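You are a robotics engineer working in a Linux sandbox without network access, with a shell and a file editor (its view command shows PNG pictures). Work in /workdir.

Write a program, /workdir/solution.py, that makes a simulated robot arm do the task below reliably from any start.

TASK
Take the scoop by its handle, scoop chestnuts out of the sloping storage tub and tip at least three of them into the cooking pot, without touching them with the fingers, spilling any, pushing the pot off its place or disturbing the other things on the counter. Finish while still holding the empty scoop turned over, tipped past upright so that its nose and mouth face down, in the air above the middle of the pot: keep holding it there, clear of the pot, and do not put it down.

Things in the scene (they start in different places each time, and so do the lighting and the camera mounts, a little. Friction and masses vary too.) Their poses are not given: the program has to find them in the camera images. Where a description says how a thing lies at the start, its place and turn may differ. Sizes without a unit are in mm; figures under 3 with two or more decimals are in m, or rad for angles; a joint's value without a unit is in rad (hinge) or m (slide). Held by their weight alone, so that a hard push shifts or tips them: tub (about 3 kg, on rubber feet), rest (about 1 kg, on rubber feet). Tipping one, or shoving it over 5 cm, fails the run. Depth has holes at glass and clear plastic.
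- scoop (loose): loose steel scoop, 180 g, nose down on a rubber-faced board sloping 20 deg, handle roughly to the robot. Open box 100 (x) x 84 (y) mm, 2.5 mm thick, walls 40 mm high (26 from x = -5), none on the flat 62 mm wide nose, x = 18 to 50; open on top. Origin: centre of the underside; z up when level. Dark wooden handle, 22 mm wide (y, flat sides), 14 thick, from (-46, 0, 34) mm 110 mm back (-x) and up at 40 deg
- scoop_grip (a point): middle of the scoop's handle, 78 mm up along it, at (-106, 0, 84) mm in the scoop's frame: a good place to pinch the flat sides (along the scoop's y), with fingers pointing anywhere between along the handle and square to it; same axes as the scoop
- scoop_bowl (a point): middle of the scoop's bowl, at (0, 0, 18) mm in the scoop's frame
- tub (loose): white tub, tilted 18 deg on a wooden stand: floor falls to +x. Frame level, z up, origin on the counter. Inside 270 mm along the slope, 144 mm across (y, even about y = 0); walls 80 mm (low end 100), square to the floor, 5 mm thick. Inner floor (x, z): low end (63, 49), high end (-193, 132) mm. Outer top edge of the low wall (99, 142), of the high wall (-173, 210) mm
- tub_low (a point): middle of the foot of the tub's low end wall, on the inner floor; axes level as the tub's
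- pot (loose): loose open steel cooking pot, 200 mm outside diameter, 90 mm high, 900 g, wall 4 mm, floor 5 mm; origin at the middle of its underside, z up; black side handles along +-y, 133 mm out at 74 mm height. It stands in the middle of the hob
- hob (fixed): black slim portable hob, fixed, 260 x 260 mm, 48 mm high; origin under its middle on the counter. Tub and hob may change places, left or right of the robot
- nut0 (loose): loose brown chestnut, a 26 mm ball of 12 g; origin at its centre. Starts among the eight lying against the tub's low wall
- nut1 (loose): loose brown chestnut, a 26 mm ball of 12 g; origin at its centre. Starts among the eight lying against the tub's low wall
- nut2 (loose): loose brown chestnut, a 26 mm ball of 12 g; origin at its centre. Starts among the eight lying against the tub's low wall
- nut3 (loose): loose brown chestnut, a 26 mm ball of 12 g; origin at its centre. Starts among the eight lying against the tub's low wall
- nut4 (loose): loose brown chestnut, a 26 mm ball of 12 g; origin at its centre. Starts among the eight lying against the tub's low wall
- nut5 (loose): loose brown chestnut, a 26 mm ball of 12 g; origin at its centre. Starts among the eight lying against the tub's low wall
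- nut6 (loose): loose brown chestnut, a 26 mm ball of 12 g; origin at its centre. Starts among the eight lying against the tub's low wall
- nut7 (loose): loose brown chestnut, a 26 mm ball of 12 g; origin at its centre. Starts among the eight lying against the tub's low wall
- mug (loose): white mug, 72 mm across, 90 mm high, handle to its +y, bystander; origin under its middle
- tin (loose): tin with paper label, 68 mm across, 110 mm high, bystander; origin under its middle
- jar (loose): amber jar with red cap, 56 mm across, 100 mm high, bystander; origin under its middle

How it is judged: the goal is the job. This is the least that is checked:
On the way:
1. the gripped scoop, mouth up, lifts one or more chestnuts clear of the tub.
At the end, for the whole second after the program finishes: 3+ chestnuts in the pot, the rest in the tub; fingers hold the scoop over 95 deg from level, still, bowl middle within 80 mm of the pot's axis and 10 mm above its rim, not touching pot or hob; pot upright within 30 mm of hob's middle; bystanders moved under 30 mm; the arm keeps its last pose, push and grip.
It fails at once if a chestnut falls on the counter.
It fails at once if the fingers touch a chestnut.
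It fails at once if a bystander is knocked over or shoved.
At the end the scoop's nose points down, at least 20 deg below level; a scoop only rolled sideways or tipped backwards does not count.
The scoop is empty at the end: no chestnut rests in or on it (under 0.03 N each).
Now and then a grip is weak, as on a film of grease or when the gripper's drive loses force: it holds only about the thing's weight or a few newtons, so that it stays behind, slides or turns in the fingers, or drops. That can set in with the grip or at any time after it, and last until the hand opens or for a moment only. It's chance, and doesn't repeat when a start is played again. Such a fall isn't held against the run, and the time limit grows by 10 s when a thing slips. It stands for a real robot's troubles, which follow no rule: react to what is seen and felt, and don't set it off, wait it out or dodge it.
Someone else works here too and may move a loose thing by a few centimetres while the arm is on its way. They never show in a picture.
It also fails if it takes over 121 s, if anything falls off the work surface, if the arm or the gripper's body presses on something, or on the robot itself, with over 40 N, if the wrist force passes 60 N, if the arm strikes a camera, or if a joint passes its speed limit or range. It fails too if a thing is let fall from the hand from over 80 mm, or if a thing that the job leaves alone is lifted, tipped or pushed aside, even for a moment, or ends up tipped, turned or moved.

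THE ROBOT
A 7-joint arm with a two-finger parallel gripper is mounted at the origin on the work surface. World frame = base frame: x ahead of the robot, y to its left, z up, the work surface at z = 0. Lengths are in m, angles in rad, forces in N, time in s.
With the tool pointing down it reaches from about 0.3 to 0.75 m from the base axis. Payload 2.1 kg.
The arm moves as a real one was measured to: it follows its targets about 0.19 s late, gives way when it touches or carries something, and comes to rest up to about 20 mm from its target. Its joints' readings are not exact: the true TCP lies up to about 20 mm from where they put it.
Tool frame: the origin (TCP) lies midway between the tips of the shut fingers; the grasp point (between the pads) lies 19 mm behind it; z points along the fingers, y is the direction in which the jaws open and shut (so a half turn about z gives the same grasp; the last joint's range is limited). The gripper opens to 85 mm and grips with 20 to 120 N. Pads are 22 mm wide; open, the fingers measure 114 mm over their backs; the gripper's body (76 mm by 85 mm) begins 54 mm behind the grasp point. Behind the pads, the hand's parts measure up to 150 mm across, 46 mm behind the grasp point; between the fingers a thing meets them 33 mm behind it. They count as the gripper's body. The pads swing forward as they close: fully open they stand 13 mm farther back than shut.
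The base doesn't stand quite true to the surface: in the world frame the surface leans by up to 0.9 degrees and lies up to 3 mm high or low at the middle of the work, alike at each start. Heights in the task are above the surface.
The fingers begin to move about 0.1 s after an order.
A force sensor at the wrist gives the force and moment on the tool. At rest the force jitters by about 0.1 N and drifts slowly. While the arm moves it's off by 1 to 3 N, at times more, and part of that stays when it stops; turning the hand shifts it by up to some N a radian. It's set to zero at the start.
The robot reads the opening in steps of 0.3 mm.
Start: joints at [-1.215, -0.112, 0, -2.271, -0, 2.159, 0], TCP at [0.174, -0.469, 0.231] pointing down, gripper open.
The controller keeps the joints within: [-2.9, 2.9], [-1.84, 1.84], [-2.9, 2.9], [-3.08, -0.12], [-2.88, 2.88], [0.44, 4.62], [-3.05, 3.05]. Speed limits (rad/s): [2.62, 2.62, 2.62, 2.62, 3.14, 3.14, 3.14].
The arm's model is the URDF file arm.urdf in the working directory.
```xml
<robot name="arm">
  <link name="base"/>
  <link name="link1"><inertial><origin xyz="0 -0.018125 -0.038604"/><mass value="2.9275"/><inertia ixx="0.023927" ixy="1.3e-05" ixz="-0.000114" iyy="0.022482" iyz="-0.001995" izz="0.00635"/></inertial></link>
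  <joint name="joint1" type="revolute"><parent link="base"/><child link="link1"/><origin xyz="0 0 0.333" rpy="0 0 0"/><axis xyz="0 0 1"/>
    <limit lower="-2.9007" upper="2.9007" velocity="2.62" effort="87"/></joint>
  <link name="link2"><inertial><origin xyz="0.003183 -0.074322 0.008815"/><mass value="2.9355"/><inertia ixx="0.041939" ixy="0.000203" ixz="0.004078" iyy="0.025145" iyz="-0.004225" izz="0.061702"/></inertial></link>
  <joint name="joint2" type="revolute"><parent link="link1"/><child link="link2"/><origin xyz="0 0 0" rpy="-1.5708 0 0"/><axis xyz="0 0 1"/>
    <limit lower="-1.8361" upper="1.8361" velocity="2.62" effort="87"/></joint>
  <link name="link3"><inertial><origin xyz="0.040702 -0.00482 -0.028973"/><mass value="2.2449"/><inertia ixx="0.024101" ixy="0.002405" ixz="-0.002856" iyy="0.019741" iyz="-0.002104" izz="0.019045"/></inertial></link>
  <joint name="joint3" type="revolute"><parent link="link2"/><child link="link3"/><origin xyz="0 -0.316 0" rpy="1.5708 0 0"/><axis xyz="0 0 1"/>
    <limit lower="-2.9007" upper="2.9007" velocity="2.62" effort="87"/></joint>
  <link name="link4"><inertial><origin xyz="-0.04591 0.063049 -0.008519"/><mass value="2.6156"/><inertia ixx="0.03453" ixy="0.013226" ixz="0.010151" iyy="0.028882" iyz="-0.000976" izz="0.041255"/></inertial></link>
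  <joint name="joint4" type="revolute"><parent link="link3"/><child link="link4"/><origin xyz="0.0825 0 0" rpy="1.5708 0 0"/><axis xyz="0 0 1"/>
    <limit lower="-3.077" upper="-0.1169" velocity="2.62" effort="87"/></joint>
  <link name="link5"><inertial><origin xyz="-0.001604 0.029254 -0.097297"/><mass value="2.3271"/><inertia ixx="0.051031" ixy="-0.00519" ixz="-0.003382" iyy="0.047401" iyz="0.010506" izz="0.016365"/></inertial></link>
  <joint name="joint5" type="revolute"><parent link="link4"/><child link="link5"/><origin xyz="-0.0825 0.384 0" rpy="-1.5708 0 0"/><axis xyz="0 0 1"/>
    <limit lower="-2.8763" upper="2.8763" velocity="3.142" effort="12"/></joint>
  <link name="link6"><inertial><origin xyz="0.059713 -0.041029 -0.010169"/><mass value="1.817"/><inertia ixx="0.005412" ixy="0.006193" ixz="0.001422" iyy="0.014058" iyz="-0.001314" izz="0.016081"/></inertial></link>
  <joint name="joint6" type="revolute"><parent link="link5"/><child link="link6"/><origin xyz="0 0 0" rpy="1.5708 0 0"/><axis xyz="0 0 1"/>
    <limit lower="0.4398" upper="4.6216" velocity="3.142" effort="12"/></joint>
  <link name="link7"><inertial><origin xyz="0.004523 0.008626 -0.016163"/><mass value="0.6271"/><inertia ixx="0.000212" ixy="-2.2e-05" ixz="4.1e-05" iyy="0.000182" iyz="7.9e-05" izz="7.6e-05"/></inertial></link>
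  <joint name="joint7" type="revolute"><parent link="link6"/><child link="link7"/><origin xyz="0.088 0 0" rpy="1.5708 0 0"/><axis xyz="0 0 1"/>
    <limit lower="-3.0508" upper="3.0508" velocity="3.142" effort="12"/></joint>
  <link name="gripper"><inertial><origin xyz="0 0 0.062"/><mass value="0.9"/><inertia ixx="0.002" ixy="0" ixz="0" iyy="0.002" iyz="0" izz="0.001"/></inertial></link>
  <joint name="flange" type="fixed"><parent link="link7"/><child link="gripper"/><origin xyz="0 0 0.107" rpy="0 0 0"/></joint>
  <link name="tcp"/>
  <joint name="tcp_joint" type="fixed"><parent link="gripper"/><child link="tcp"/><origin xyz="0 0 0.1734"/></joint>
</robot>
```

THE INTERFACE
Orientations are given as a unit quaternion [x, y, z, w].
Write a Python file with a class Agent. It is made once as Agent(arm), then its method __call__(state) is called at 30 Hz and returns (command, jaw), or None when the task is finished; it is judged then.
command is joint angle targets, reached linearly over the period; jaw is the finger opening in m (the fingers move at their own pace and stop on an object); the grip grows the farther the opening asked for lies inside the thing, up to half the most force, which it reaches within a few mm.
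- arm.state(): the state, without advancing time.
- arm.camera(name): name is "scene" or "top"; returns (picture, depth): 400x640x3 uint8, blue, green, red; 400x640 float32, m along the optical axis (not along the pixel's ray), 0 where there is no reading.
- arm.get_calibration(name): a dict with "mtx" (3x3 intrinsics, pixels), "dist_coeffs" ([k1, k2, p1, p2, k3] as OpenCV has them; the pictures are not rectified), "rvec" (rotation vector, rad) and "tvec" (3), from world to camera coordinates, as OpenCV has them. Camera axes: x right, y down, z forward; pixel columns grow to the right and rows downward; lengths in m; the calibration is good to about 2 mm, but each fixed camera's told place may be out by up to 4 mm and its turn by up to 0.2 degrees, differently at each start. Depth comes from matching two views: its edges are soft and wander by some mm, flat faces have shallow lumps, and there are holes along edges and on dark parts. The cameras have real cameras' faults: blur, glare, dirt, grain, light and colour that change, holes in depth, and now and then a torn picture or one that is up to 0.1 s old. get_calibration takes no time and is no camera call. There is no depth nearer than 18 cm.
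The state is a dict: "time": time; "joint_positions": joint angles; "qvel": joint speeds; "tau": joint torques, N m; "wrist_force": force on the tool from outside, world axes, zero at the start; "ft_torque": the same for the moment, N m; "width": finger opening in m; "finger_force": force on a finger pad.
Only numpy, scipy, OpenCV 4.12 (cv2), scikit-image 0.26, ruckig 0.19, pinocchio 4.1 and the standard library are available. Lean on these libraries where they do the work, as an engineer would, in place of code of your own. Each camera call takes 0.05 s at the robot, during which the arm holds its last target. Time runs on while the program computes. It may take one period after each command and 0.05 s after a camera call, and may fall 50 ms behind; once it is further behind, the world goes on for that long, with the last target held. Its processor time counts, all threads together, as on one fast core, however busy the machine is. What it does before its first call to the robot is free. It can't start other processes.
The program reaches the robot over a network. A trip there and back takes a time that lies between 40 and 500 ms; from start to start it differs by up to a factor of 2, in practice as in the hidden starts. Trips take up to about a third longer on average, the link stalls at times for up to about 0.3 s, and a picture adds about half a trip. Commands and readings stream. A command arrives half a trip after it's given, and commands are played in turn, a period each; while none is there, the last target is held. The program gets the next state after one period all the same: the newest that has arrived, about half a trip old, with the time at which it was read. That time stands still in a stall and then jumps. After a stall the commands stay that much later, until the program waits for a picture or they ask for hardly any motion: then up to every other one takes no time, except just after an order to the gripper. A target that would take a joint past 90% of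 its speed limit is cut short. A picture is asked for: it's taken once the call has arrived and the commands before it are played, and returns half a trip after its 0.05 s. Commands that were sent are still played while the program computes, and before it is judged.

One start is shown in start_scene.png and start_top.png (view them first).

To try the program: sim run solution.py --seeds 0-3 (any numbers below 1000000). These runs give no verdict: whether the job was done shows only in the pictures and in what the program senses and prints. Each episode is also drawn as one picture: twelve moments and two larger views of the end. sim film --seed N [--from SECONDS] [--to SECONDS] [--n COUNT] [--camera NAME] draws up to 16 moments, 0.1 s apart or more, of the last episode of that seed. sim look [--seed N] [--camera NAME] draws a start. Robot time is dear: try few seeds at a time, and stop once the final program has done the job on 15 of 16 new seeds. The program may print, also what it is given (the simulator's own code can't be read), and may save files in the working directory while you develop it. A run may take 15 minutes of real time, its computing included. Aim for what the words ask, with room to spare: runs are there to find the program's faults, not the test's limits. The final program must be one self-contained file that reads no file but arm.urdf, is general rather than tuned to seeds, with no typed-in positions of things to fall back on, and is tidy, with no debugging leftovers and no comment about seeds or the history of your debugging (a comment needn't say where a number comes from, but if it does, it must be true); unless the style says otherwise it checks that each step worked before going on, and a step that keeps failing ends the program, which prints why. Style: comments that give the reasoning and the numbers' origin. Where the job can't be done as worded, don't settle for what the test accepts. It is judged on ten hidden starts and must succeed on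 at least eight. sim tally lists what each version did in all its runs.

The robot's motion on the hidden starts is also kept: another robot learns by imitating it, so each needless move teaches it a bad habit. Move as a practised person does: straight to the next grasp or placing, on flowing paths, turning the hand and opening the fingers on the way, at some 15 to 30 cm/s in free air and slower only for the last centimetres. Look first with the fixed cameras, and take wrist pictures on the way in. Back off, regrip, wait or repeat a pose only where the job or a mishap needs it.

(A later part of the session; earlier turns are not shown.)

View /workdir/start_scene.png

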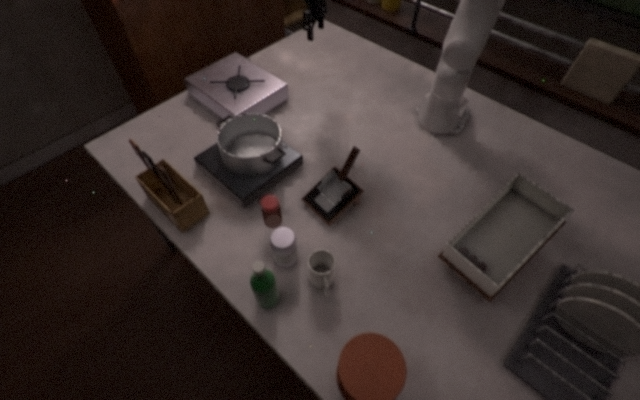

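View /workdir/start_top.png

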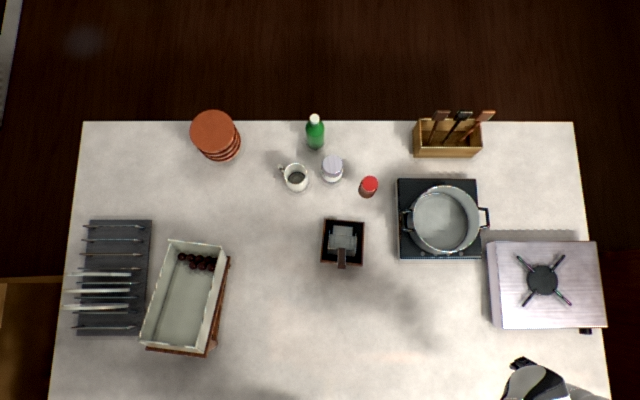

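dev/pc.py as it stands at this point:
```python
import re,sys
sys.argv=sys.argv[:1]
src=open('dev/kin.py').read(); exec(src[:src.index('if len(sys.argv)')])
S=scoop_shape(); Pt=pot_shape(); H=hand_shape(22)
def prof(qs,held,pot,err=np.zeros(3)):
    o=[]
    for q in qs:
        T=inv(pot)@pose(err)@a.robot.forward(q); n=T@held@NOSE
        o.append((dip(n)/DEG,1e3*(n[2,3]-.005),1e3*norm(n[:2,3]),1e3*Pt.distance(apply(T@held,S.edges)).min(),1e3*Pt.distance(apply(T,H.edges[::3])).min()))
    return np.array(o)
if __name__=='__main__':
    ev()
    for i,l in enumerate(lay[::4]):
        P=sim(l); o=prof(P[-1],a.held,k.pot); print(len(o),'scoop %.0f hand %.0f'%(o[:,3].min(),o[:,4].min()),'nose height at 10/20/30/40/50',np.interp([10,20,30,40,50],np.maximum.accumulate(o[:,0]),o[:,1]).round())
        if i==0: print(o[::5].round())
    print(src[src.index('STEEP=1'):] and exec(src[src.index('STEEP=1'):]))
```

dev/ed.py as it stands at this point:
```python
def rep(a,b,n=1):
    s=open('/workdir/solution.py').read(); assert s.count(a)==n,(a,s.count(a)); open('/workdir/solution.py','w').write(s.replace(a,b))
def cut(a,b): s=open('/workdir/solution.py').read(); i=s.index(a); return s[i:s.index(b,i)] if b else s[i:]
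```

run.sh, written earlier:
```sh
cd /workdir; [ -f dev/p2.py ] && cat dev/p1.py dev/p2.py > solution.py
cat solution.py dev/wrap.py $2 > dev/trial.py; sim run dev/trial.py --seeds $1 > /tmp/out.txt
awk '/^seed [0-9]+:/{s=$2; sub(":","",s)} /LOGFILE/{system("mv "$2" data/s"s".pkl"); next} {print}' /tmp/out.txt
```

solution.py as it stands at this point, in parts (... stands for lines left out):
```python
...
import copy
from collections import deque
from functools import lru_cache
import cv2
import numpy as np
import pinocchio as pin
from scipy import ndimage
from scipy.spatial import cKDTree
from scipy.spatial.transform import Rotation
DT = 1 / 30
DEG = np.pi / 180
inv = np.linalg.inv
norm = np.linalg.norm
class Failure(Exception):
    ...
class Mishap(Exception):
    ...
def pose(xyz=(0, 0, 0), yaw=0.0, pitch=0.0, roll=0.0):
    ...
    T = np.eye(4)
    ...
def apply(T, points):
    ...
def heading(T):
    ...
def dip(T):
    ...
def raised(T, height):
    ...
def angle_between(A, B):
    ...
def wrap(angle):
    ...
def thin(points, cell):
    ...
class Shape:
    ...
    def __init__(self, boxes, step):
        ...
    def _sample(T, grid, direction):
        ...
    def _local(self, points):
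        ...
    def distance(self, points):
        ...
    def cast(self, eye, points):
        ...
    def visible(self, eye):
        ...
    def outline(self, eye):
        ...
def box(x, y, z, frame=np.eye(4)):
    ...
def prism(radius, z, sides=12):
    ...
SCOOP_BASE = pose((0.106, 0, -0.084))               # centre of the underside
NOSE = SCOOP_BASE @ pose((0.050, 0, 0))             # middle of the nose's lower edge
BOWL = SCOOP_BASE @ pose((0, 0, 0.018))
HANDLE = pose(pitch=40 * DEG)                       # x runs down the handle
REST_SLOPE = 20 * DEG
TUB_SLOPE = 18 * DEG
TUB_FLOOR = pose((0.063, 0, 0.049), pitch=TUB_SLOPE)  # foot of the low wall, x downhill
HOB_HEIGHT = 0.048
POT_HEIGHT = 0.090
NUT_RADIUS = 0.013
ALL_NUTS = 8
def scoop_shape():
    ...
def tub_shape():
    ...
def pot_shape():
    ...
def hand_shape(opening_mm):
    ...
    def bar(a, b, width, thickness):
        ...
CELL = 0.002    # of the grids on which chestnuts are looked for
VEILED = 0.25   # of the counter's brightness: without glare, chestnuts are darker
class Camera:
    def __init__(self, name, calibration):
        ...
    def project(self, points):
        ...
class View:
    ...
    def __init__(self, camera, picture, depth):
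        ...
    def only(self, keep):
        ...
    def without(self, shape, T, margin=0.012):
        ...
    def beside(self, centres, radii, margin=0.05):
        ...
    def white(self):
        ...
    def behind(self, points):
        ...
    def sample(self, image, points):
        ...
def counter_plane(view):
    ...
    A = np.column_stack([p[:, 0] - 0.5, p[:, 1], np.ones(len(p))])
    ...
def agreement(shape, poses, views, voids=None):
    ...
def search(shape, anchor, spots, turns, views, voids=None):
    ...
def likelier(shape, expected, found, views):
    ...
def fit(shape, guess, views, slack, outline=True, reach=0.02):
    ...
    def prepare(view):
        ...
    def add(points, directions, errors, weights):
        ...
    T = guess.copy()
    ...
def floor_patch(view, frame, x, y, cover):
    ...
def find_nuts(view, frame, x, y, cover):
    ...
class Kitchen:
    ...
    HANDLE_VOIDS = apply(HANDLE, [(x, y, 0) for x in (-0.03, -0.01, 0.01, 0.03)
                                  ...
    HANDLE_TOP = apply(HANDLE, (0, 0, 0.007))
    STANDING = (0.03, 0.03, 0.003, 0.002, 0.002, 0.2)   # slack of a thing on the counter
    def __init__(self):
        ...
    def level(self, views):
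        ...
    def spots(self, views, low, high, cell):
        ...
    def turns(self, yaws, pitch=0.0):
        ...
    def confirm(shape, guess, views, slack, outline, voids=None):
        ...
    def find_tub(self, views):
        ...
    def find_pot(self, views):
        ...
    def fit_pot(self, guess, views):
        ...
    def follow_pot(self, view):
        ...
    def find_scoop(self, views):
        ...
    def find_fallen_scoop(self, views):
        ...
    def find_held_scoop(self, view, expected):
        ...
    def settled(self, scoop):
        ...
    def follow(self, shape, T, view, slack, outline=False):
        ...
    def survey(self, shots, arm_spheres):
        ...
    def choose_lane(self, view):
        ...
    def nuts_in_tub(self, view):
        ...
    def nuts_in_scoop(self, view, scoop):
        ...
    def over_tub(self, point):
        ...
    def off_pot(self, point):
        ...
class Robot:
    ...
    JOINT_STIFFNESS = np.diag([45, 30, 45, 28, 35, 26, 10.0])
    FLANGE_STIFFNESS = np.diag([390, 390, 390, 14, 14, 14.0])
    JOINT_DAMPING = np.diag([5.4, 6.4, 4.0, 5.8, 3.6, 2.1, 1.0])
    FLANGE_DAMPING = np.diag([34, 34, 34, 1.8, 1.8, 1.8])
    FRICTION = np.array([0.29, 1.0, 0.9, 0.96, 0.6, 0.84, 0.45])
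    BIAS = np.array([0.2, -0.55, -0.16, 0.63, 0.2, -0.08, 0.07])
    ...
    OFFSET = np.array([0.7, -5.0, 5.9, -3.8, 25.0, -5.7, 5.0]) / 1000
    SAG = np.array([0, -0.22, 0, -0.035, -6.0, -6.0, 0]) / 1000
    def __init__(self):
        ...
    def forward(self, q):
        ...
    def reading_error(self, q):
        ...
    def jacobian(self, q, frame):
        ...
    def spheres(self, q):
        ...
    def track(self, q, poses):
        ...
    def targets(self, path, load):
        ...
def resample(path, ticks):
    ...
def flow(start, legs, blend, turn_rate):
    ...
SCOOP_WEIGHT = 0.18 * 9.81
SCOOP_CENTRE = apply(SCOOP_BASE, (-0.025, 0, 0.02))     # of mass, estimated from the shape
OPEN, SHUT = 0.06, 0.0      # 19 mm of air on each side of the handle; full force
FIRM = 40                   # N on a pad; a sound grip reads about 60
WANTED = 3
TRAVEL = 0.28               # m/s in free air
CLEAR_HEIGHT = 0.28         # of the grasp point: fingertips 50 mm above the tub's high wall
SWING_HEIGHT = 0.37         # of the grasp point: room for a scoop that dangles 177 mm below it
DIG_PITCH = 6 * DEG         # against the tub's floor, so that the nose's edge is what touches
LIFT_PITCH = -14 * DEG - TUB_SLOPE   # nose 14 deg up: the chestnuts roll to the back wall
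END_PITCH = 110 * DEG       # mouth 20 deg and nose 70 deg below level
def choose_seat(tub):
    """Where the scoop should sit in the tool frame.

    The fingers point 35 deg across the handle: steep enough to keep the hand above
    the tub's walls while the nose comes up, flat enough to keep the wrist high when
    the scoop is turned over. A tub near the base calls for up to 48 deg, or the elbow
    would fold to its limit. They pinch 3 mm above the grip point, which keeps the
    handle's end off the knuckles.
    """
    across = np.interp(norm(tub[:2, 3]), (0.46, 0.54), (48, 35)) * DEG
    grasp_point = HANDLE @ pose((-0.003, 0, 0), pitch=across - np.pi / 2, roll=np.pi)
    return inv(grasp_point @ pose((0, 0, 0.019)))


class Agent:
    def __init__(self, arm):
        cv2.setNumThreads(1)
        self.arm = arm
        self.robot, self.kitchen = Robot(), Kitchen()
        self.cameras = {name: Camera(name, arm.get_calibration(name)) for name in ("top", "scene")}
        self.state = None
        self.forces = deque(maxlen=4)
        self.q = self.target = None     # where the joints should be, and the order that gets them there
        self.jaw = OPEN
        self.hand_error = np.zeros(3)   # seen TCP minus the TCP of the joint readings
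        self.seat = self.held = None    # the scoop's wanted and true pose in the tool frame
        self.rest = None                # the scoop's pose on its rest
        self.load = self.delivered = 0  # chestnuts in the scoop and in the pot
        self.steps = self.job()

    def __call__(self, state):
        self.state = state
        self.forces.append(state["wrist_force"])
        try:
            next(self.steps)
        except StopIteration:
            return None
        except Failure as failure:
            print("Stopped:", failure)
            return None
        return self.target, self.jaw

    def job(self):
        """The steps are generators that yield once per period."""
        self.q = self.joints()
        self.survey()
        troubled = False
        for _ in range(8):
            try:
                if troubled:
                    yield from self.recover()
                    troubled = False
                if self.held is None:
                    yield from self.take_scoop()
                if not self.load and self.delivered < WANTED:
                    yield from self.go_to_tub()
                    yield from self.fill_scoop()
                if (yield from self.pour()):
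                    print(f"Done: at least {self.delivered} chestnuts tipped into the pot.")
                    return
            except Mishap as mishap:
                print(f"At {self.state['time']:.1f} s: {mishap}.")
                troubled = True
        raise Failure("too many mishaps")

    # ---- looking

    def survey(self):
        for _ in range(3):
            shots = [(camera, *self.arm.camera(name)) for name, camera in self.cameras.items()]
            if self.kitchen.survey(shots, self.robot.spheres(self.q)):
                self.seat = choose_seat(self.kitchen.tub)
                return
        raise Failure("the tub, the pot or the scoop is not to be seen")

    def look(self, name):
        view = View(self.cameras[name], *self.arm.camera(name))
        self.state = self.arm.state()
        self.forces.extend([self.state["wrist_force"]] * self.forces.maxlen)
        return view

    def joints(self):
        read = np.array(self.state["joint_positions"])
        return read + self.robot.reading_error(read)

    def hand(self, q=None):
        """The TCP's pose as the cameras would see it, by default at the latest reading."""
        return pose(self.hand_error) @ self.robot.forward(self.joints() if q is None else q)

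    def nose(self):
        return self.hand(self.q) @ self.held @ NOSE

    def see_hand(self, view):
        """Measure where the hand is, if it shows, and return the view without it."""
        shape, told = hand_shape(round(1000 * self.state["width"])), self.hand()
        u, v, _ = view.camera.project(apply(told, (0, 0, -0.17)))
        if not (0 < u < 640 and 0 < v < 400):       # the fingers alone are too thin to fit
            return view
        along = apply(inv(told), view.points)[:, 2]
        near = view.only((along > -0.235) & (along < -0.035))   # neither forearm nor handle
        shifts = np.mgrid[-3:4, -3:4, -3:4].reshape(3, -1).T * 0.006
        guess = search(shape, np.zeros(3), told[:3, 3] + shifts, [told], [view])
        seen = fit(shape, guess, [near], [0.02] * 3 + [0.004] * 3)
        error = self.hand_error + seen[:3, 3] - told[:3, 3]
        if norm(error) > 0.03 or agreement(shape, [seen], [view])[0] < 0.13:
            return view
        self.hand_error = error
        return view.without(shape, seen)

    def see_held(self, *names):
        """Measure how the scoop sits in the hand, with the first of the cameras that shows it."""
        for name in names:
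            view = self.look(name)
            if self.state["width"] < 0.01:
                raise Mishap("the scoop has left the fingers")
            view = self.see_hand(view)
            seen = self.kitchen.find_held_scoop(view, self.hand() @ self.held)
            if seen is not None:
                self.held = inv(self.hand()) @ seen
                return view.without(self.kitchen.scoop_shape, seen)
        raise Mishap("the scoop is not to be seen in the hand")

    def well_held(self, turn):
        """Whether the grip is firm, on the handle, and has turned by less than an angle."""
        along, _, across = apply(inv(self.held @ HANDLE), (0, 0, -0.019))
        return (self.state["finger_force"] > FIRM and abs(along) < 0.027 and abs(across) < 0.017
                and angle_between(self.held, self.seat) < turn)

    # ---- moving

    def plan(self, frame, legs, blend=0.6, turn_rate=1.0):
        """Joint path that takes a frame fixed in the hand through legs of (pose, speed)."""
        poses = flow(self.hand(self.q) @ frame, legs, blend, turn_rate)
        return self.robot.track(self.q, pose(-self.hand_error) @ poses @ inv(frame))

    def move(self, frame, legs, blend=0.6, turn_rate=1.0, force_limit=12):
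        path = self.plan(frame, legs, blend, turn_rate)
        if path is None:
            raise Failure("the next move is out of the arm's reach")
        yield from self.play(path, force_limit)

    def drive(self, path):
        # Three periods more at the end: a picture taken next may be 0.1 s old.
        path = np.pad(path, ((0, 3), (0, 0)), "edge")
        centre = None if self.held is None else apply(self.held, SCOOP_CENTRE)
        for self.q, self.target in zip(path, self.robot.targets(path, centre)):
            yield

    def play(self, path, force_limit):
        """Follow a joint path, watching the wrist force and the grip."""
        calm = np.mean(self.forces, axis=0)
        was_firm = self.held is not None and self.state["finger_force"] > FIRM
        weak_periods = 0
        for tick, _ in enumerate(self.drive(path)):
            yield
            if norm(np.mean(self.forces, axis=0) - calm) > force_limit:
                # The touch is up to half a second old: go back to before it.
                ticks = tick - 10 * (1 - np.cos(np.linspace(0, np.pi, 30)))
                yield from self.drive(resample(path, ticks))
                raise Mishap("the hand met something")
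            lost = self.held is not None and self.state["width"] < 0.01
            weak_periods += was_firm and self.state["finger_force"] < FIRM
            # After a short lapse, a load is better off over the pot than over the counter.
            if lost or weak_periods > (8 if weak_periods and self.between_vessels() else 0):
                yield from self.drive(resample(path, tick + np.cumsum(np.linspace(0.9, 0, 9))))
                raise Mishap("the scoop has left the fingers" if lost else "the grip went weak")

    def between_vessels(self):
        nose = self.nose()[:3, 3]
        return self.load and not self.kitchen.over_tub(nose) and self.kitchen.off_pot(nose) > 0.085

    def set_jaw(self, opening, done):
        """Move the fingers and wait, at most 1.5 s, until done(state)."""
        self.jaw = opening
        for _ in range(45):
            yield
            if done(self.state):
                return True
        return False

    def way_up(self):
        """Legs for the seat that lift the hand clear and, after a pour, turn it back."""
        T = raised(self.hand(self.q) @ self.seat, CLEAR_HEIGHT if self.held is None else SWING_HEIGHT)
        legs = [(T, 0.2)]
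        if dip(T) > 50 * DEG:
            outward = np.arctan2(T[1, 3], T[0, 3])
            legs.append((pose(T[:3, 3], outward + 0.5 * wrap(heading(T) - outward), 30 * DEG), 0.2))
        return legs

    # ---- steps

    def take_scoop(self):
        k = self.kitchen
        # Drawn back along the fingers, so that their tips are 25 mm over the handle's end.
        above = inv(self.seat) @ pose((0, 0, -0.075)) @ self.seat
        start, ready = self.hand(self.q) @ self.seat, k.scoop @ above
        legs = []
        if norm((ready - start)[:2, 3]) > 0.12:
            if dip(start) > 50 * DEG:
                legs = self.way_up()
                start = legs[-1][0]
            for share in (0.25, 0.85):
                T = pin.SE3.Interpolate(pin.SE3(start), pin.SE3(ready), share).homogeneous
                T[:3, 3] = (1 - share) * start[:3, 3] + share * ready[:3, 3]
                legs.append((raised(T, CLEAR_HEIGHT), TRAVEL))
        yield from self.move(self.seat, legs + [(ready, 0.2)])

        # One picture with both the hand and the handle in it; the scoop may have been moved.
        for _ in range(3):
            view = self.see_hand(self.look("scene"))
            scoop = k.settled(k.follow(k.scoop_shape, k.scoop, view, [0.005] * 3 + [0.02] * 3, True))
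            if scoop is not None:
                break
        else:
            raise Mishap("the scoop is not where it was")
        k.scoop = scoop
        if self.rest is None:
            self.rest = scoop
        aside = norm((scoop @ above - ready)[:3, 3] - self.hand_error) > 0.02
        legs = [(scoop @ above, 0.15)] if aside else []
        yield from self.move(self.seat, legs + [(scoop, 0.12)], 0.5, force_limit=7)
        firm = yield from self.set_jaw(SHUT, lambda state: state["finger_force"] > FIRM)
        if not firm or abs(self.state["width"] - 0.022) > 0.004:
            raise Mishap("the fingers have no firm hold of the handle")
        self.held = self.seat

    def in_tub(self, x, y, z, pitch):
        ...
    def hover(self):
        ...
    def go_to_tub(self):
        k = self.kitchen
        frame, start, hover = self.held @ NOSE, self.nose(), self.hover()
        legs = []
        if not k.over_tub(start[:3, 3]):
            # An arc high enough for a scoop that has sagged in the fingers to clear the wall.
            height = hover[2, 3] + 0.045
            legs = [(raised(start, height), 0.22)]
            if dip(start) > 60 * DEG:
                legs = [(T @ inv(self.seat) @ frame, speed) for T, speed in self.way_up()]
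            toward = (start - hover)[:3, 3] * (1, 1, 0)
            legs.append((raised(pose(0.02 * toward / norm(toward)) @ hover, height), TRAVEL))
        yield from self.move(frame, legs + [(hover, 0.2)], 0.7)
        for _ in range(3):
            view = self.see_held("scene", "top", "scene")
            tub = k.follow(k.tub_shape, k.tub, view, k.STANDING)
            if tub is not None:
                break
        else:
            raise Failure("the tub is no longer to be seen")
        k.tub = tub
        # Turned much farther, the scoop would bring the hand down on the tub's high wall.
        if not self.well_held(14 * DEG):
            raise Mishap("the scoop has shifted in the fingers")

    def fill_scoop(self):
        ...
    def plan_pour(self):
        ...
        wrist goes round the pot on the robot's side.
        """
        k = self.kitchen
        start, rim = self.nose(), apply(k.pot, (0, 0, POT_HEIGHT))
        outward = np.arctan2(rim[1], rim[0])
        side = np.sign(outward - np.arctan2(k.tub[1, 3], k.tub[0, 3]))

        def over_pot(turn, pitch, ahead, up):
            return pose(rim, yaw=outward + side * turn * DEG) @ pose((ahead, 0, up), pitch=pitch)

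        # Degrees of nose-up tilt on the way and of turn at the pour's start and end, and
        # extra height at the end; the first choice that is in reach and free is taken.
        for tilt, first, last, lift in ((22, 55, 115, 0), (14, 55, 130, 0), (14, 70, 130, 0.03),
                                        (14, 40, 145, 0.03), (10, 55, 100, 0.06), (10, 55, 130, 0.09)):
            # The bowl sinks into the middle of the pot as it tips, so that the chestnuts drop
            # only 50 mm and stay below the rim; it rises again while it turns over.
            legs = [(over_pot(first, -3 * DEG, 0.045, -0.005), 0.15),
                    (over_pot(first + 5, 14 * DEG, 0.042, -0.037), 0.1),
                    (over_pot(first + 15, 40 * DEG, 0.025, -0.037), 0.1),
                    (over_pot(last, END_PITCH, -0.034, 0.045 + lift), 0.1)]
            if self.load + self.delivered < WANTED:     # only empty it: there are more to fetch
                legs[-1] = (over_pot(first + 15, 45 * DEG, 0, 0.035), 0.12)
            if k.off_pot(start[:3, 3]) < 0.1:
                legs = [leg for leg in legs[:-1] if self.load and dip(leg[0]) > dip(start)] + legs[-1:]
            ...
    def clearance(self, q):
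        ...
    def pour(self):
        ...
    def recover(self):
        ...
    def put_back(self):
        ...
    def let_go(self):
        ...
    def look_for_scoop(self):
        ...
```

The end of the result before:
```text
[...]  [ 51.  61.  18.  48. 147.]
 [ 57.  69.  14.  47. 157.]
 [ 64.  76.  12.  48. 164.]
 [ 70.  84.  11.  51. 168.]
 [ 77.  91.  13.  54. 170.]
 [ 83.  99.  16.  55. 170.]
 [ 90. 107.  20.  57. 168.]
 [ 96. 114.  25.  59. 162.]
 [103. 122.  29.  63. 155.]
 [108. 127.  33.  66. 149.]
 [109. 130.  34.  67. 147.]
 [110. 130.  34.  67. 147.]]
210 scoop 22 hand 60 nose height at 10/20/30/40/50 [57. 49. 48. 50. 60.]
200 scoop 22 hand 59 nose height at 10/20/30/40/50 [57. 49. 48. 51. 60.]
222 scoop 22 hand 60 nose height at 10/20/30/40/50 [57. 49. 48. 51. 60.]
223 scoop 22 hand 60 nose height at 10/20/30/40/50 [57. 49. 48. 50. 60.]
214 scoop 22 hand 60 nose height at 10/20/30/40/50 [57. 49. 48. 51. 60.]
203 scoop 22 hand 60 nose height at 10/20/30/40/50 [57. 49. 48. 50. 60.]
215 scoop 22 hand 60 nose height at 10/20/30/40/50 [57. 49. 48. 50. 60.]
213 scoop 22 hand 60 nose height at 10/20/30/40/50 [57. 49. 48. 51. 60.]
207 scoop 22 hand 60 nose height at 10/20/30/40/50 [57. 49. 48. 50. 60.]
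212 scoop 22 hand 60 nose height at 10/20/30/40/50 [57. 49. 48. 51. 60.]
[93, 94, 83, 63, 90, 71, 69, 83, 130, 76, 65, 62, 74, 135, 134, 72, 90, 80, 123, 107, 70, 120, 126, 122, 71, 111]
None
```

```bash
cd /workdir && export OMP_NUM_THREADS=1 OPENBLAS_NUM_THREADS=1 && bash dev/run.sh 2001,2005,2010 | grep -v drawn; sim tally | tail -1
cat > dev/pr.py <<'E'
import sys; seeds=[int(s) for s in sys.argv[1:]]
from pc import *
for s in seeds:
    d=ld(s); L=[l for l in d['log'] if l['held'] is not None]; e=L[-1]
    qs=[np.array(l['st']['joint_positions']) for l in L]; qs=[q+a.robot.reading_error(q) for q in qs]
    T=[T for j,b,T in d['fits'] if len(b)==8][-1]; err=T[:3,3]-(a.robot.forward(qs[-1])@e['held'])[:3,3]
    o=prof(qs,e['held'],e['pot'],err); m=o[:,2]<100; F=np.array([l['st']['wrist_force'] for l in L])[m]
    w=m&(o[:,0]>12)&(o[:,0]<40)
    print(s,'aim err',((err-e['err'])*1e3).round(),'min scoop %.0f hand %.0f'%(o[m,3].min(),o[m,4].min()),'nose h',o[w,1][:20:3].round(),'F range',np.ptp(F,axis=0).round(1))
E
python dev/pr.py 2001 2005 2010
```

```text
seed 2001: ran (25.32 s, 1.03 s of it while the program computed)
  peaks (forces smoothed over 0.04 s; joint_speed as a share of its limit): {'wrist_N': 6.46, 'joint_speed': 0.48}
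  printed:
    hand [1.6 3.4 3.1]
    10.1 scene hand [2.1 3.9 2.7] held [-1.6  0.6  0.7] [-0.3  0.5 -0.2] sc 0.82 dip 24 offpot 583 ff 59
    16.1 top hand [0.6 3.6 2.3] held [-3.3  0.4 -1.9] [-0.1  0.2  0.6] sc 0.59 dip -15 offpot 575 ff 59
    load 5 lane -0.012 pour clear 0.145 210 [-1.05  0.38 -0.04 -2.1   1.43  1.34  0.66]
    23.8 top hand [2.1 4.9 3.4] held [-6.9 -0.4  0.9] [-0.2  1.9  0.6] sc 0.64 dip 111 offpot 1 ff 61
    Done: at least 5 chestnuts tipped into the pot.
seed 2005: ran (25.57 s, 0.97 s of it while the program computed)
  peaks (forces smoothed over 0.04 s; joint_speed as a share of its limit): {'wrist_N': 8.18, 'joint_speed': 0.34}
  printed:
    hand [1.5 4.  0.9]
    10.5 scene hand [2.7 3.5 1.9] held [-0.6  2.6 -0.8] [ 1.4 -0.7  1.1] sc 0.80 dip 23 offpot 595 ff 59
    16.2 top hand [0.3 3.8 2.5] held [ 1.2 -0.8 -1.6] [0.5 0.2 0.3] sc 0.39 dip -14 offpot 602 ff 59
    load 5 lane -0.012 pour clear 0.170 215 [-1.07  0.27 -0.19 -2.27  1.34  1.25  0.58]
    24.1 top hand [3.1 4.9 2.5] held [-2.1 -1.  -0.6] [ 1.  2. -0.] sc 0.82 dip 111 offpot 3 ff 61
    Done: at least 5 chestnuts tipped into the pot.
seed 2010: ran (24.5 s, 1.01 s of it while the program computed)
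  peaks (forces smoothed over 0.04 s; joint_speed as a share of its limit): {'wrist_N': 9.9, 'joint_speed': 0.29}
  printed:
    hand [1.  2.5 2. ]
    9.6 scene hand [2.2 2.1 3.6] held [-0.6  3.1 -2. ] [0.1 0.1 0.1] sc 0.61 dip 24 offpot 599 ff 59
    15.2 top hand [0.8 4.5 3.4] held [-0.5 -0.   0.2] [ 0.   0.1 -0.4] sc 0.42 dip -14 offpot 601 ff 59
    load 4 lane -0.012 pour clear 0.067 215 [ 1.32  0.57 -0.16 -1.86 -1.51  1.41 -0.74]
    23.0 top hand [1.2 2.3 3.7] held [-3.7  0.1  1.1] [0.6 0.4 0.2] sc 0.69 dip 110 offpot 2 ff 63
    Done: at least 4 chestnuts tipped into the pot.
3 run
The program as it stands hasn't run.
2001 aim err [-2. -0.  4.] min scoop 19 hand 61 nose h [52. 49. 48. 48. 48. 49. 51.] F range [3.2 3.6 4.9]
2005 aim err [0. 0. 2.] min scoop 20 hand 61 nose h [51. 48. 47. 47. 48. 49. 50.] F range [3.4 3.4 3.8]
2010 aim err [-3. -2.  1.] min scoop 16 hand 58 nose h [50. 46. 45. 45. 45. 46. 46.] F range [4.4 4.2 3.7]
```

```bash
cd /workdir && sim tally | tail -3; sim film --seed 2010 --from 18.6 --to 21.9 --n 12 --camera scene
```

```text
version 16, solution.py: 16 runs, on seeds 2000-2015; peak wrist force 14 N, highest fall 96 mm, largest shift of a thing to be left alone 0 mm
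version 17, dev/trial.py: 3 runs, on seeds 2001,2005,2010; peak wrist force 10 N, highest fall 34 mm, largest shift of a thing to be left alone 0 mm
The program as it stands hasn't run.
picture: /workdir/pics/part_6_2010.png
```

View /workdir/pics/part_6_2010.png

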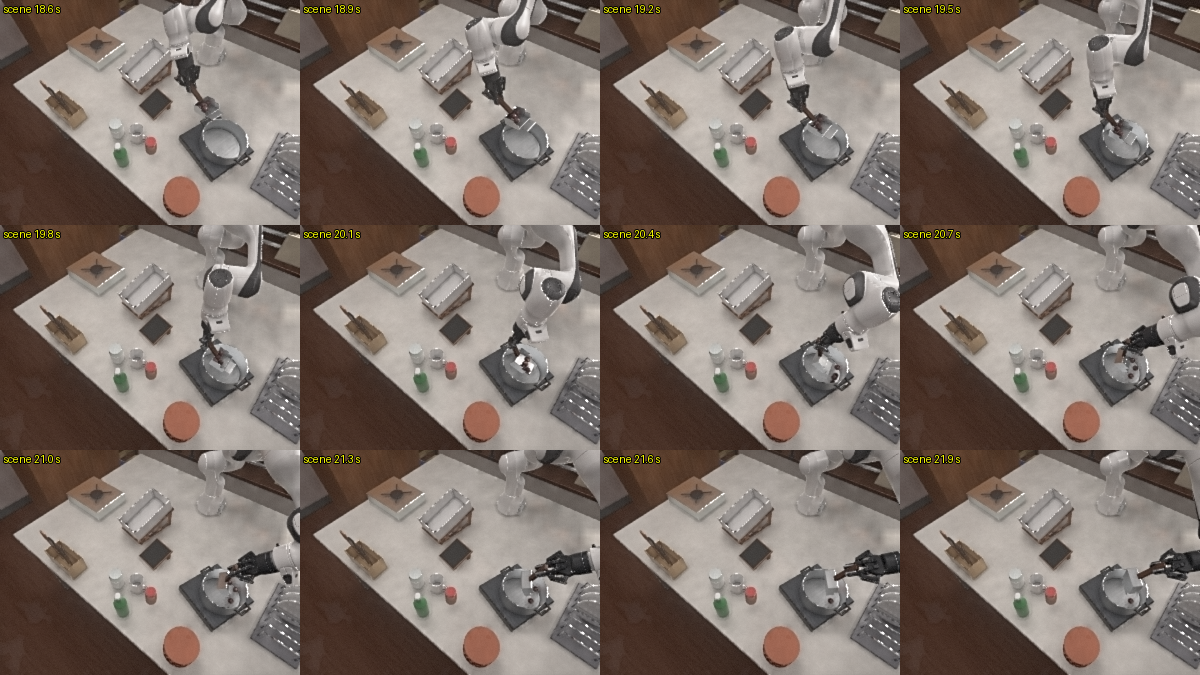

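```bash
cd /workdir && export OMP_NUM_THREADS=1 OPENBLAS_NUM_THREADS=1 && cat > dev/ps.py <<'E'
from pc import *
for l in (lay[0],lay[5]):
    P=sim(l)[-1]; r=[]; print('nominal',prof(P,a.held,k.pot)[:,3].min().round())
    for t in range(50,len(P)-10,6):
        out=[]
        for load,dl in ((4,0),(0,4)):
            a.q=P[t]; a.load,a.delivered=load,dl; n=a.nose()
            try: out.append(round(prof(a.plan_pour(),a.held,k.pot)[:,3].min()))
            except Failure: out.append('F')
        Q=[]; 
        def play(p,f): Q.append(p); a.q=p[-1]; yield
        a.play=play; a.q=P[t]; a.load=a.delivered=0
        try: list(a.go_to_tub()); out.append(round(prof(Q[0],a.held,k.pot)[:,3].min()))
        except Failure: out.append('F')
        r.append((round(dip(n)/DEG),round(1e3*k.off_pot(n[:3,3])),out))
    print(r)
    a.q=P[0]; a.load,a.delivered=2,0; p=a.plan_pour(); a.q=p[-1]; Q.clear(); list(a.go_to_tub()); print('short',prof(p,a.held,k.pot)[:,3].min().round(),prof(Q[0],a.held,k.pot)[:,3].min().round())
E
python dev/ps.py
```

```text
nominal 22.0
[(-18, 237, [22, 67, 156]), (-19, 187, [22, 67, 125]), (-20, 137, [22, 67, 104]), (-20, 87, [7, 67, 87]), (-21, 38, [14, 67, 70]), (-20, 2, [20, 57, 57]), (-17, 20, [22, 42, 42]), (-11, 30, [22, 27, 27]), (-6, 38, [22, 22, 22]), (1, 43, [26, 22, 26]), (9, 43, [26, 23, 26]), (18, 39, [26, 25, 26]), (26, 34, [27, 27, 27]), (35, 28, [34, 34, 34]), (43, 23, [44, 44, 44]), (51, 18, [47, 47, 48]), (59, 13, [47, 47, 47]), (67, 11, [49, 49, 49]), (75, 11, [54, 54, 54]), (82, 14, [55, 55, 55]), (90, 19, [57, 57, 57]), (98, 25, [60, 60, 60]), (106, 30, [64, 64, 64])]
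short 22.0 74.0
nominal 22.0
[(-16, 504, [22, 67, 391]), (-17, 454, [22, 67, 344]), (-18, 404, [22, 67, 299]), (-18, 354, [22, 67, 255]), (-19, 304, [22, 67, 212]), (-19, 254, [22, 67, 172]), (-20, 204, [22, 67, 137]), (-20, 154, [22, 67, 112]), (-21, 104, [22, 67, 95]), (-21, 54, [11, 67, 78]), (-21, 10, [18, 61, 61]), (-18, 15, [22, 48, 48]), (-13, 26, [22, 32, 32]), (-8, 36, [22, 22, 22]), (-2, 42, [25, 22, 25]), (6, 43, [26, 22, 26]), (15, 41, [25, 24, 26]), (23, 36, [26, 26, 26]), (32, 30, [31, 31, 31]), (40, 25, [41, 41, 41]), (48, 19, [47, 47, 'F']), (56, 15, [47, 47, 'F']), (64, 11, [48, 48, 'F']), (72, 10, [52, 52, 'F']), (80, 13, [54, 54, 'F']), (88, 17, [56, 56, 'F']), (95, 23, [59, 59, 'F']), (103, 28, [63, 63, 'F']), (109, 32, [66, 66, 'F'])]
short 22.0 74.0
```

```bash
cd /workdir && export OMP_NUM_THREADS=1 OPENBLAS_NUM_THREADS=1 && cd dev && python - <<'E'
from ed import *
rep("""            if k.off_pot(start[:3, 3]) < 0.1:
                legs = [leg""","""            if arrived:
                legs = [leg""")
rep("""
        def over_pot(turn""","""        # After a mishap the scoop may be there already; a load needs room for the bowl to sink.
        arrived = k.off_pot((start @ inv(NOSE) @ BOWL)[:3, 3]) < (0.06 if self.load else 0.12)

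        def over_pot(turn""")
E
cd ..; python dev/ps.py | head -2; cat > dev/pt.py <<'E'
from pc import *
res={}
for i,l in enumerate(lay):
    P=sim(l)[-1]; Q=[]
    def play(p,f): Q.append(p); a.q=p[-1]; yield
    a.play=play
    a.q=P[0]; a.load,a.delivered=2,0; ps=a.plan_pour(); a.load=0
    D=prof(P,a.held,k.pot)[:,0]
    for name,q in [('short',ps[-1])]+[(d,P[np.argmax(D>d)]) for d in (45,55,65,85,109)]:
        a.q=q
        try: list(a.go_to_tub()); v=abs(np.diff(Q[-1],axis=0)).sum().round(1)
        except Failure: v='F'
        res.setdefault(name,[]).append(v)
    if 'F' in [r[-1] for r in res.values()]: print(i,k.pot[:2,3],P[-1],[r[-1] for r in res.values()])
for n,r in res.items(): print(n,r.count('F'),max(x for x in r if x!='F'))
E
python dev/pt.py
```

```text
nominal 22.0
[(-18, 237, [22, 67, 156]), (-19, 187, [22, 67, 125]), (-20, 137, [22, 67, 104]), (-20, 87, [22, 67, 87]), (-21, 38, [22, 67, 70]), (-20, 2, [20, 57, 57]), (-17, 20, [22, 42, 42]), (-11, 30, [22, 27, 27]), (-6, 38, [22, 22, 22]), (1, 43, [26, 22, 26]), (9, 43, [26, 23, 26]), (18, 39, [26, 25, 26]), (26, 34, [27, 27, 27]), (35, 28, [34, 34, 34]), (43, 23, [44, 44, 44]), (51, 18, [47, 47, 48]), (59, 13, [47, 47, 47]), (67, 11, [49, 49, 49]), (75, 11, [54, 54, 54]), (82, 14, [55, 55, 55]), (90, 19, [57, 57, 57]), (98, 25, [60, 60, 60]), (106, 30, [64, 64, 64])]
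1 [ 0.54 -0.34] [-1.23  0.46  0.06 -1.96  1.47  1.4   0.72] [np.float64(4.1), np.float64(4.6), np.float64(4.9), np.float64(8.4), 'F', np.float64(10.1)]
3 [ 0.62 -0.31] [-1.18  0.57  0.17 -1.8   1.47  1.48  0.78] [np.float64(4.8), np.float64(5.6), np.float64(6.0), 'F', 'F', 'F']
5 [ 0.61 -0.36] [-1.26  0.62  0.21 -1.72  1.47  1.51  0.82] [np.float64(5.7), np.float64(7.1), 'F', 'F', 'F', 'F']
6 [ 0.59 -0.34] [-1.25  0.59  0.18 -1.83  1.5   1.43  0.75] [np.float64(5.3), np.float64(6.0), np.float64(6.4), 'F', 'F', 'F']
9 [0.54 0.35] [ 1.25  0.47 -0.06 -1.95 -1.47  1.41 -0.72] [np.float64(3.9), np.float64(4.4), np.float64(4.7), np.float64(8.3), 'F', np.float64(9.7)]
10 [0.59 0.26] [ 1.11  0.48 -0.1  -1.93 -1.47  1.42 -0.73] [np.float64(4.1), np.float64(4.7), np.float64(5.2), 'F', 'F', np.float64(9.7)]
11 [0.6  0.28] [ 1.12  0.5  -0.1  -1.91 -1.48  1.43 -0.75] [np.float64(3.9), np.float64(4.5), np.float64(4.9), 'F', 'F', np.float64(11.1)]
12 [ 0.59 -0.3 ] [-1.15  0.51  0.1  -1.9   1.48  1.43  0.75] [np.float64(4.2), np.float64(4.8), np.float64(5.0), 'F', 'F', 'F']
15 [0.66 0.21] [ 1.02  0.57 -0.17 -1.8  -1.47  1.48 -0.79] [np.float64(4.6), np.float64(5.3), np.float64(5.9), 'F', 'F', 'F']
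20 [ 0.63 -0.22] [-1.02  0.51  0.11 -1.88  1.48  1.44  0.75] [np.float64(3.9), np.float64(4.5), np.float64(4.7), 'F', 'F', 'F']
24 [0.58 0.29] [ 1.16  0.48 -0.09 -1.93 -1.47  1.42 -0.74] [np.float64(4.1), np.float64(4.7), np.float64(5.1), 'F', 'F', np.float64(9.7)]
28 [0.56 0.3 ] [ 1.17  0.46 -0.06 -1.97 -1.47  1.4  -0.72] [np.float64(3.9), np.float64(4.5), np.float64(4.9), np.float64(7.6), 'F', np.float64(9.6)]
30 [ 0.63 -0.32] [-1.19  0.61  0.21 -1.74  1.47  1.51  0.81] [np.float64(5.4), np.float64(6.6), 'F', 'F', 'F', 'F']
33 [0.62 0.31] [ 1.18  0.59 -0.18 -1.78 -1.48  1.47 -0.79] [np.float64(5.0), np.float64(5.8), np.float64(6.2), 'F', 'F', 'F']
34 [ 0.55 -0.34] [-1.29  0.58  0.14 -1.91  1.55  1.31  0.68] [np.float64(4.9), np.float64(5.5), np.float64(5.9), 'F', 'F', np.float64(11.4)]
38 [ 0.55 -0.34] [-1.29  0.58  0.14 -1.91  1.55  1.31  0.68] [np.float64(4.9), np.float64(5.5), np.float64(5.9), 'F', 'F', np.float64(11.4)]
39 [ 0.55 -0.34] [-1.29  0.58  0.14 -1.91  1.55  1.31  0.68] [np.float64(4.9), np.float64(5.5), np.float64(5.9), 'F', 'F', np.float64(11.4)]
40 [ 0.59 -0.34] [-1.25  0.59  0.18 -1.83  1.5   1.43  0.75] [np.float64(5.3), np.float64(6.0), np.float64(6.4), 'F', 'F', 'F']
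short 0 5.7
45 0 7.1
55 2 6.4
65 15 8.4
85 18 9.6
109 9 11.4
```

```bash
cd /workdir && export OMP_NUM_THREADS=1 OPENBLAS_NUM_THREADS=1 && cd dev && python - <<'E'
from ed import *
rep(cut("    def way_up(self):","    # ---- steps"),'''    def way_up(self):
        """Legs for the seat that lift the hand clear and, after a pour, turn it back."""
        T, legs = self.hand(self.q) @ self.seat, []
        if dip(T) > 50 * DEG:
            # About the nose, the way it came: turned over, the arm has little reach upward.
            nose = raised(T @ NOSE, HOB_HEIGHT + POT_HEIGHT + 0.06)
            outward = np.arctan2(nose[1, 3], nose[0, 3])
            turn = np.clip(wrap(heading(T) - outward), -60 * DEG, 60 * DEG)
            T = pose(nose[:3, 3], outward + turn, 30 * DEG) @ inv(NOSE)
            legs = [(T, 0.2)]
        return legs + [(raised(T, CLEAR_HEIGHT if self.held is None else SWING_HEIGHT), 0.2)]

''')
rep("if dip(start) > 60 * DEG:","if dip(start) > 50 * DEG:")
E
cd ..; python dev/pt.py; python dev/ps.py; python dev/pc.py | head -2; grep -n "way_up" solution.py; sed -n '/def plan_pour/,/def clearance/p' solution.py
```

```text
5 [ 0.61 -0.36] [-1.26  0.62  0.21 -1.72  1.47  1.51  0.82] [np.float64(5.7), np.float64(7.1), np.float64(5.9), np.float64(6.7), 'F', 'F']
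30 [ 0.63 -0.32] [-1.19  0.61  0.21 -1.74  1.47  1.51  0.81] [np.float64(5.4), np.float64(6.6), np.float64(5.3), np.float64(6.0), np.float64(8.5), 'F']
short 0 5.7
45 0 7.1
55 0 5.9
65 0 6.7
85 1 8.5
109 2 9.5
nominal 22.0
[(-18, 237, [22, 67, 156]), (-19, 187, [22, 67, 125]), (-20, 137, [22, 67, 104]), (-20, 87, [22, 67, 87]), (-21, 38, [22, 67, 70]), (-20, 2, [20, 57, 57]), (-17, 20, [22, 42, 42]), (-11, 30, [22, 27, 27]), (-6, 38, [22, 22, 22]), (1, 43, [26, 22, 26]), (9, 43, [26, 23, 26]), (18, 39, [26, 25, 26]), (26, 34, [27, 27, 27]), (35, 28, [34, 34, 34]), (43, 23, [44, 44, 44]), (51, 18, [47, 47, 48]), (59, 13, [47, 47, 47]), (67, 11, [49, 49, 49]), (75, 11, [54, 54, 54]), (82, 14, [55, 55, 55]), (90, 19, [57, 57, 57]), (98, 25, [60, 60, 60]), (106, 30, [64, 64, 64])]
short 22.0 74.0
nominal 22.0
[(-16, 504, [22, 67, 391]), (-17, 454, [22, 67, 344]), (-18, 404, [22, 67, 299]), (-18, 354, [22, 67, 255]), (-19, 304, [22, 67, 212]), (-19, 254, [22, 67, 172]), (-20, 204, [22, 67, 137]), (-20, 154, [22, 67, 112]), (-21, 104, [22, 67, 95]), (-21, 54, [22, 67, 78]), (-21, 10, [22, 61, 61]), (-18, 15, [22, 48, 48]), (-13, 26, [22, 32, 32]), (-8, 36, [22, 22, 22]), (-2, 42, [25, 22, 25]), (6, 43, [26, 22, 26]), (15, 41, [25, 24, 26]), (23, 36, [26, 26, 26]), (32, 30, [31, 31, 31]), (40, 25, [41, 41, 41]), (48, 19, [47, 47, 'F']), (56, 15, [47, 47, 47]), (64, 11, [48, 48, 48]), (72, 10, [52, 52, 52]), (80, 13, [54, 54, 54]), (88, 17, [56, 56, 'F']), (95, 23, [59, 59, 'F']), (103, 28, [63, 63, 'F']), (109, 32, [66, 66, 'F'])]
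short 22.0 74.0
fail [] vmax [0.66 0.35 1.59 0.87 1.2 ] v90 [0.56 0.33 1.23 0.84 1.11] travel [ 3.05  0.56  3.26  4.66 11.98] q4min -2.97
197 scoop 22 hand 60 nose height at 10/20/30/40/50 [57. 49. 48. 51. 60.]
956:    def way_up(self):
978:                legs = self.way_up()
1022:                legs = [(T @ inv(self.seat) @ frame, speed) for T, speed in self.way_up()]
1177:            yield from self.move(self.seat, self.way_up() + [(raised(over, SWING_HEIGHT), TRAVEL),
1199:            *legs, (T, speed) = self.way_up()
    def plan_pour(self):
        """Carry the scoop over the pot and turn it over about its nose, in one move.

        Tipped in one plane, the wrist would swing 0.7 m, which is more than the arm
        has in hand. So the nose also turns on, the way the scoop was carried, and the
        wrist goes round the pot on the robot's side.
        """
        k = self.kitchen
        start, rim = self.nose(), apply(k.pot, (0, 0, POT_HEIGHT))
        outward = np.arctan2(rim[1], rim[0])
        side = np.sign(outward - np.arctan2(k.tub[1, 3], k.tub[0, 3]))
        # After a mishap the scoop may be there already; a load needs room for the bowl to sink.
        arrived = k.off_pot((start @ inv(NOSE) @ BOWL)[:3, 3]) < (0.06 if self.load else 0.12)

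        def over_pot(turn, pitch, ahead, up):
            return pose(rim, yaw=outward + side * turn * DEG) @ pose((ahead, 0, up), pitch=pitch)

        # Degrees of nose-up tilt on the way and of turn at the pour's start and end, and
        # extra height at the end; the first choice that is in reach and free is taken.
        for tilt, first, last, lift in ((22, 55, 115, 0), (14, 55, 130, 0), (14, 70, 130, 0.03),
                                        (14, 40, 145, 0.03), (10, 55, 100, 0.06), (10, 55, 130, 0.09)):
            # The bowl sinks into the middle of the pot as it tips, so that the chestnuts drop
            # only 50 mm and stay below the rim; it rises again while it turns over.
            legs = [(over_pot(first, -3 * DEG, 0.045, -0.005), 0.15),
                    (over_pot(first + 5, 14 * DEG, 0.042, -0.037), 0.1),
                    (over_pot(first + 15, 40 * DEG, 0.025, -0.037), 0.1),
                    (over_pot(last, END_PITCH, -0.034, 0.045 + lift), 0.1)]
            if self.load + self.delivered < WANTED:     # only empty it: there are more to fetch
                legs[-1] = (over_pot(first + 15, 45 * DEG, 0, 0.035), 0.12)
            if arrived:
                legs = [leg for leg in legs[:-1] if self.load and dip(leg[0]) > dip(start)] + legs[-1:]
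            elif self.load:
                nose_up = pose(start[:3, 3], heading(start), LIFT_PITCH + TUB_SLOPE)
                legs = [(raised(nose_up, rim[2] + 0.11), 0.18),
                        (over_pot(first - 5, -tilt * DEG, 0.01, 0.1), 0.25)] + legs
            else:
                legs = [(raised(start, rim[2] + 0.08), 0.22),
                        (over_pot(first, 30 * DEG, -0.02, 0.07), TRAVEL)] + legs[-1:]
            path = self.plan(self.held @ NOSE, legs, 0.7, 0.8)
            if path is not None and min(self.clearance(q) for q in path[:len(path) // 3:-8]) > 0.02:
                return path
        raise Failure("there is no free way to turn the scoop over the pot")

    def clearance(self, q):
```

```bash
cd /workdir && export OMP_NUM_THREADS=1 OPENBLAS_NUM_THREADS=1 && cd dev && python - <<'E'
from ed import *
rep("-60 * DEG, 60 * DEG)","-70 * DEG, 70 * DEG)")
rep("HOB_HEIGHT + POT_HEIGHT + 0.06)","HOB_HEIGHT + POT_HEIGHT + 0.045)")
rep("outward + turn, 30 * DEG)","outward + turn, 25 * DEG)")
E
cd ..; python dev/pt.py; python dev/ps.py | tail -2
```

```text
short 0 5.7
45 0 7.1
55 0 6.2
65 0 6.4
85 0 7.4
109 0 9.1
[(-16, 504, [22, 67, 391]), (-17, 454, [22, 67, 344]), (-18, 404, [22, 67, 299]), (-18, 354, [22, 67, 255]), (-19, 304, [22, 67, 212]), (-19, 254, [22, 67, 172]), (-20, 204, [22, 67, 137]), (-20, 154, [22, 67, 112]), (-21, 104, [22, 67, 95]), (-21, 54, [22, 67, 78]), (-21, 10, [22, 61, 61]), (-18, 15, [22, 48, 48]), (-13, 26, [22, 32, 32]), (-8, 36, [22, 22, 22]), (-2, 42, [25, 22, 25]), (6, 43, [26, 22, 26]), (15, 41, [25, 24, 26]), (23, 36, [26, 26, 26]), (32, 30, [31, 31, 31]), (40, 25, [41, 41, 41]), (48, 19, [47, 47, 'F']), (56, 15, [47, 47, 47]), (64, 11, [48, 48, 48]), (72, 10, [52, 52, 52]), (80, 13, [54, 54, 54]), (88, 17, [56, 56, 56]), (95, 23, [59, 59, 59]), (103, 28, [63, 63, 60]), (109, 32, [66, 66, 59])]
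short 22.0 74.0
```

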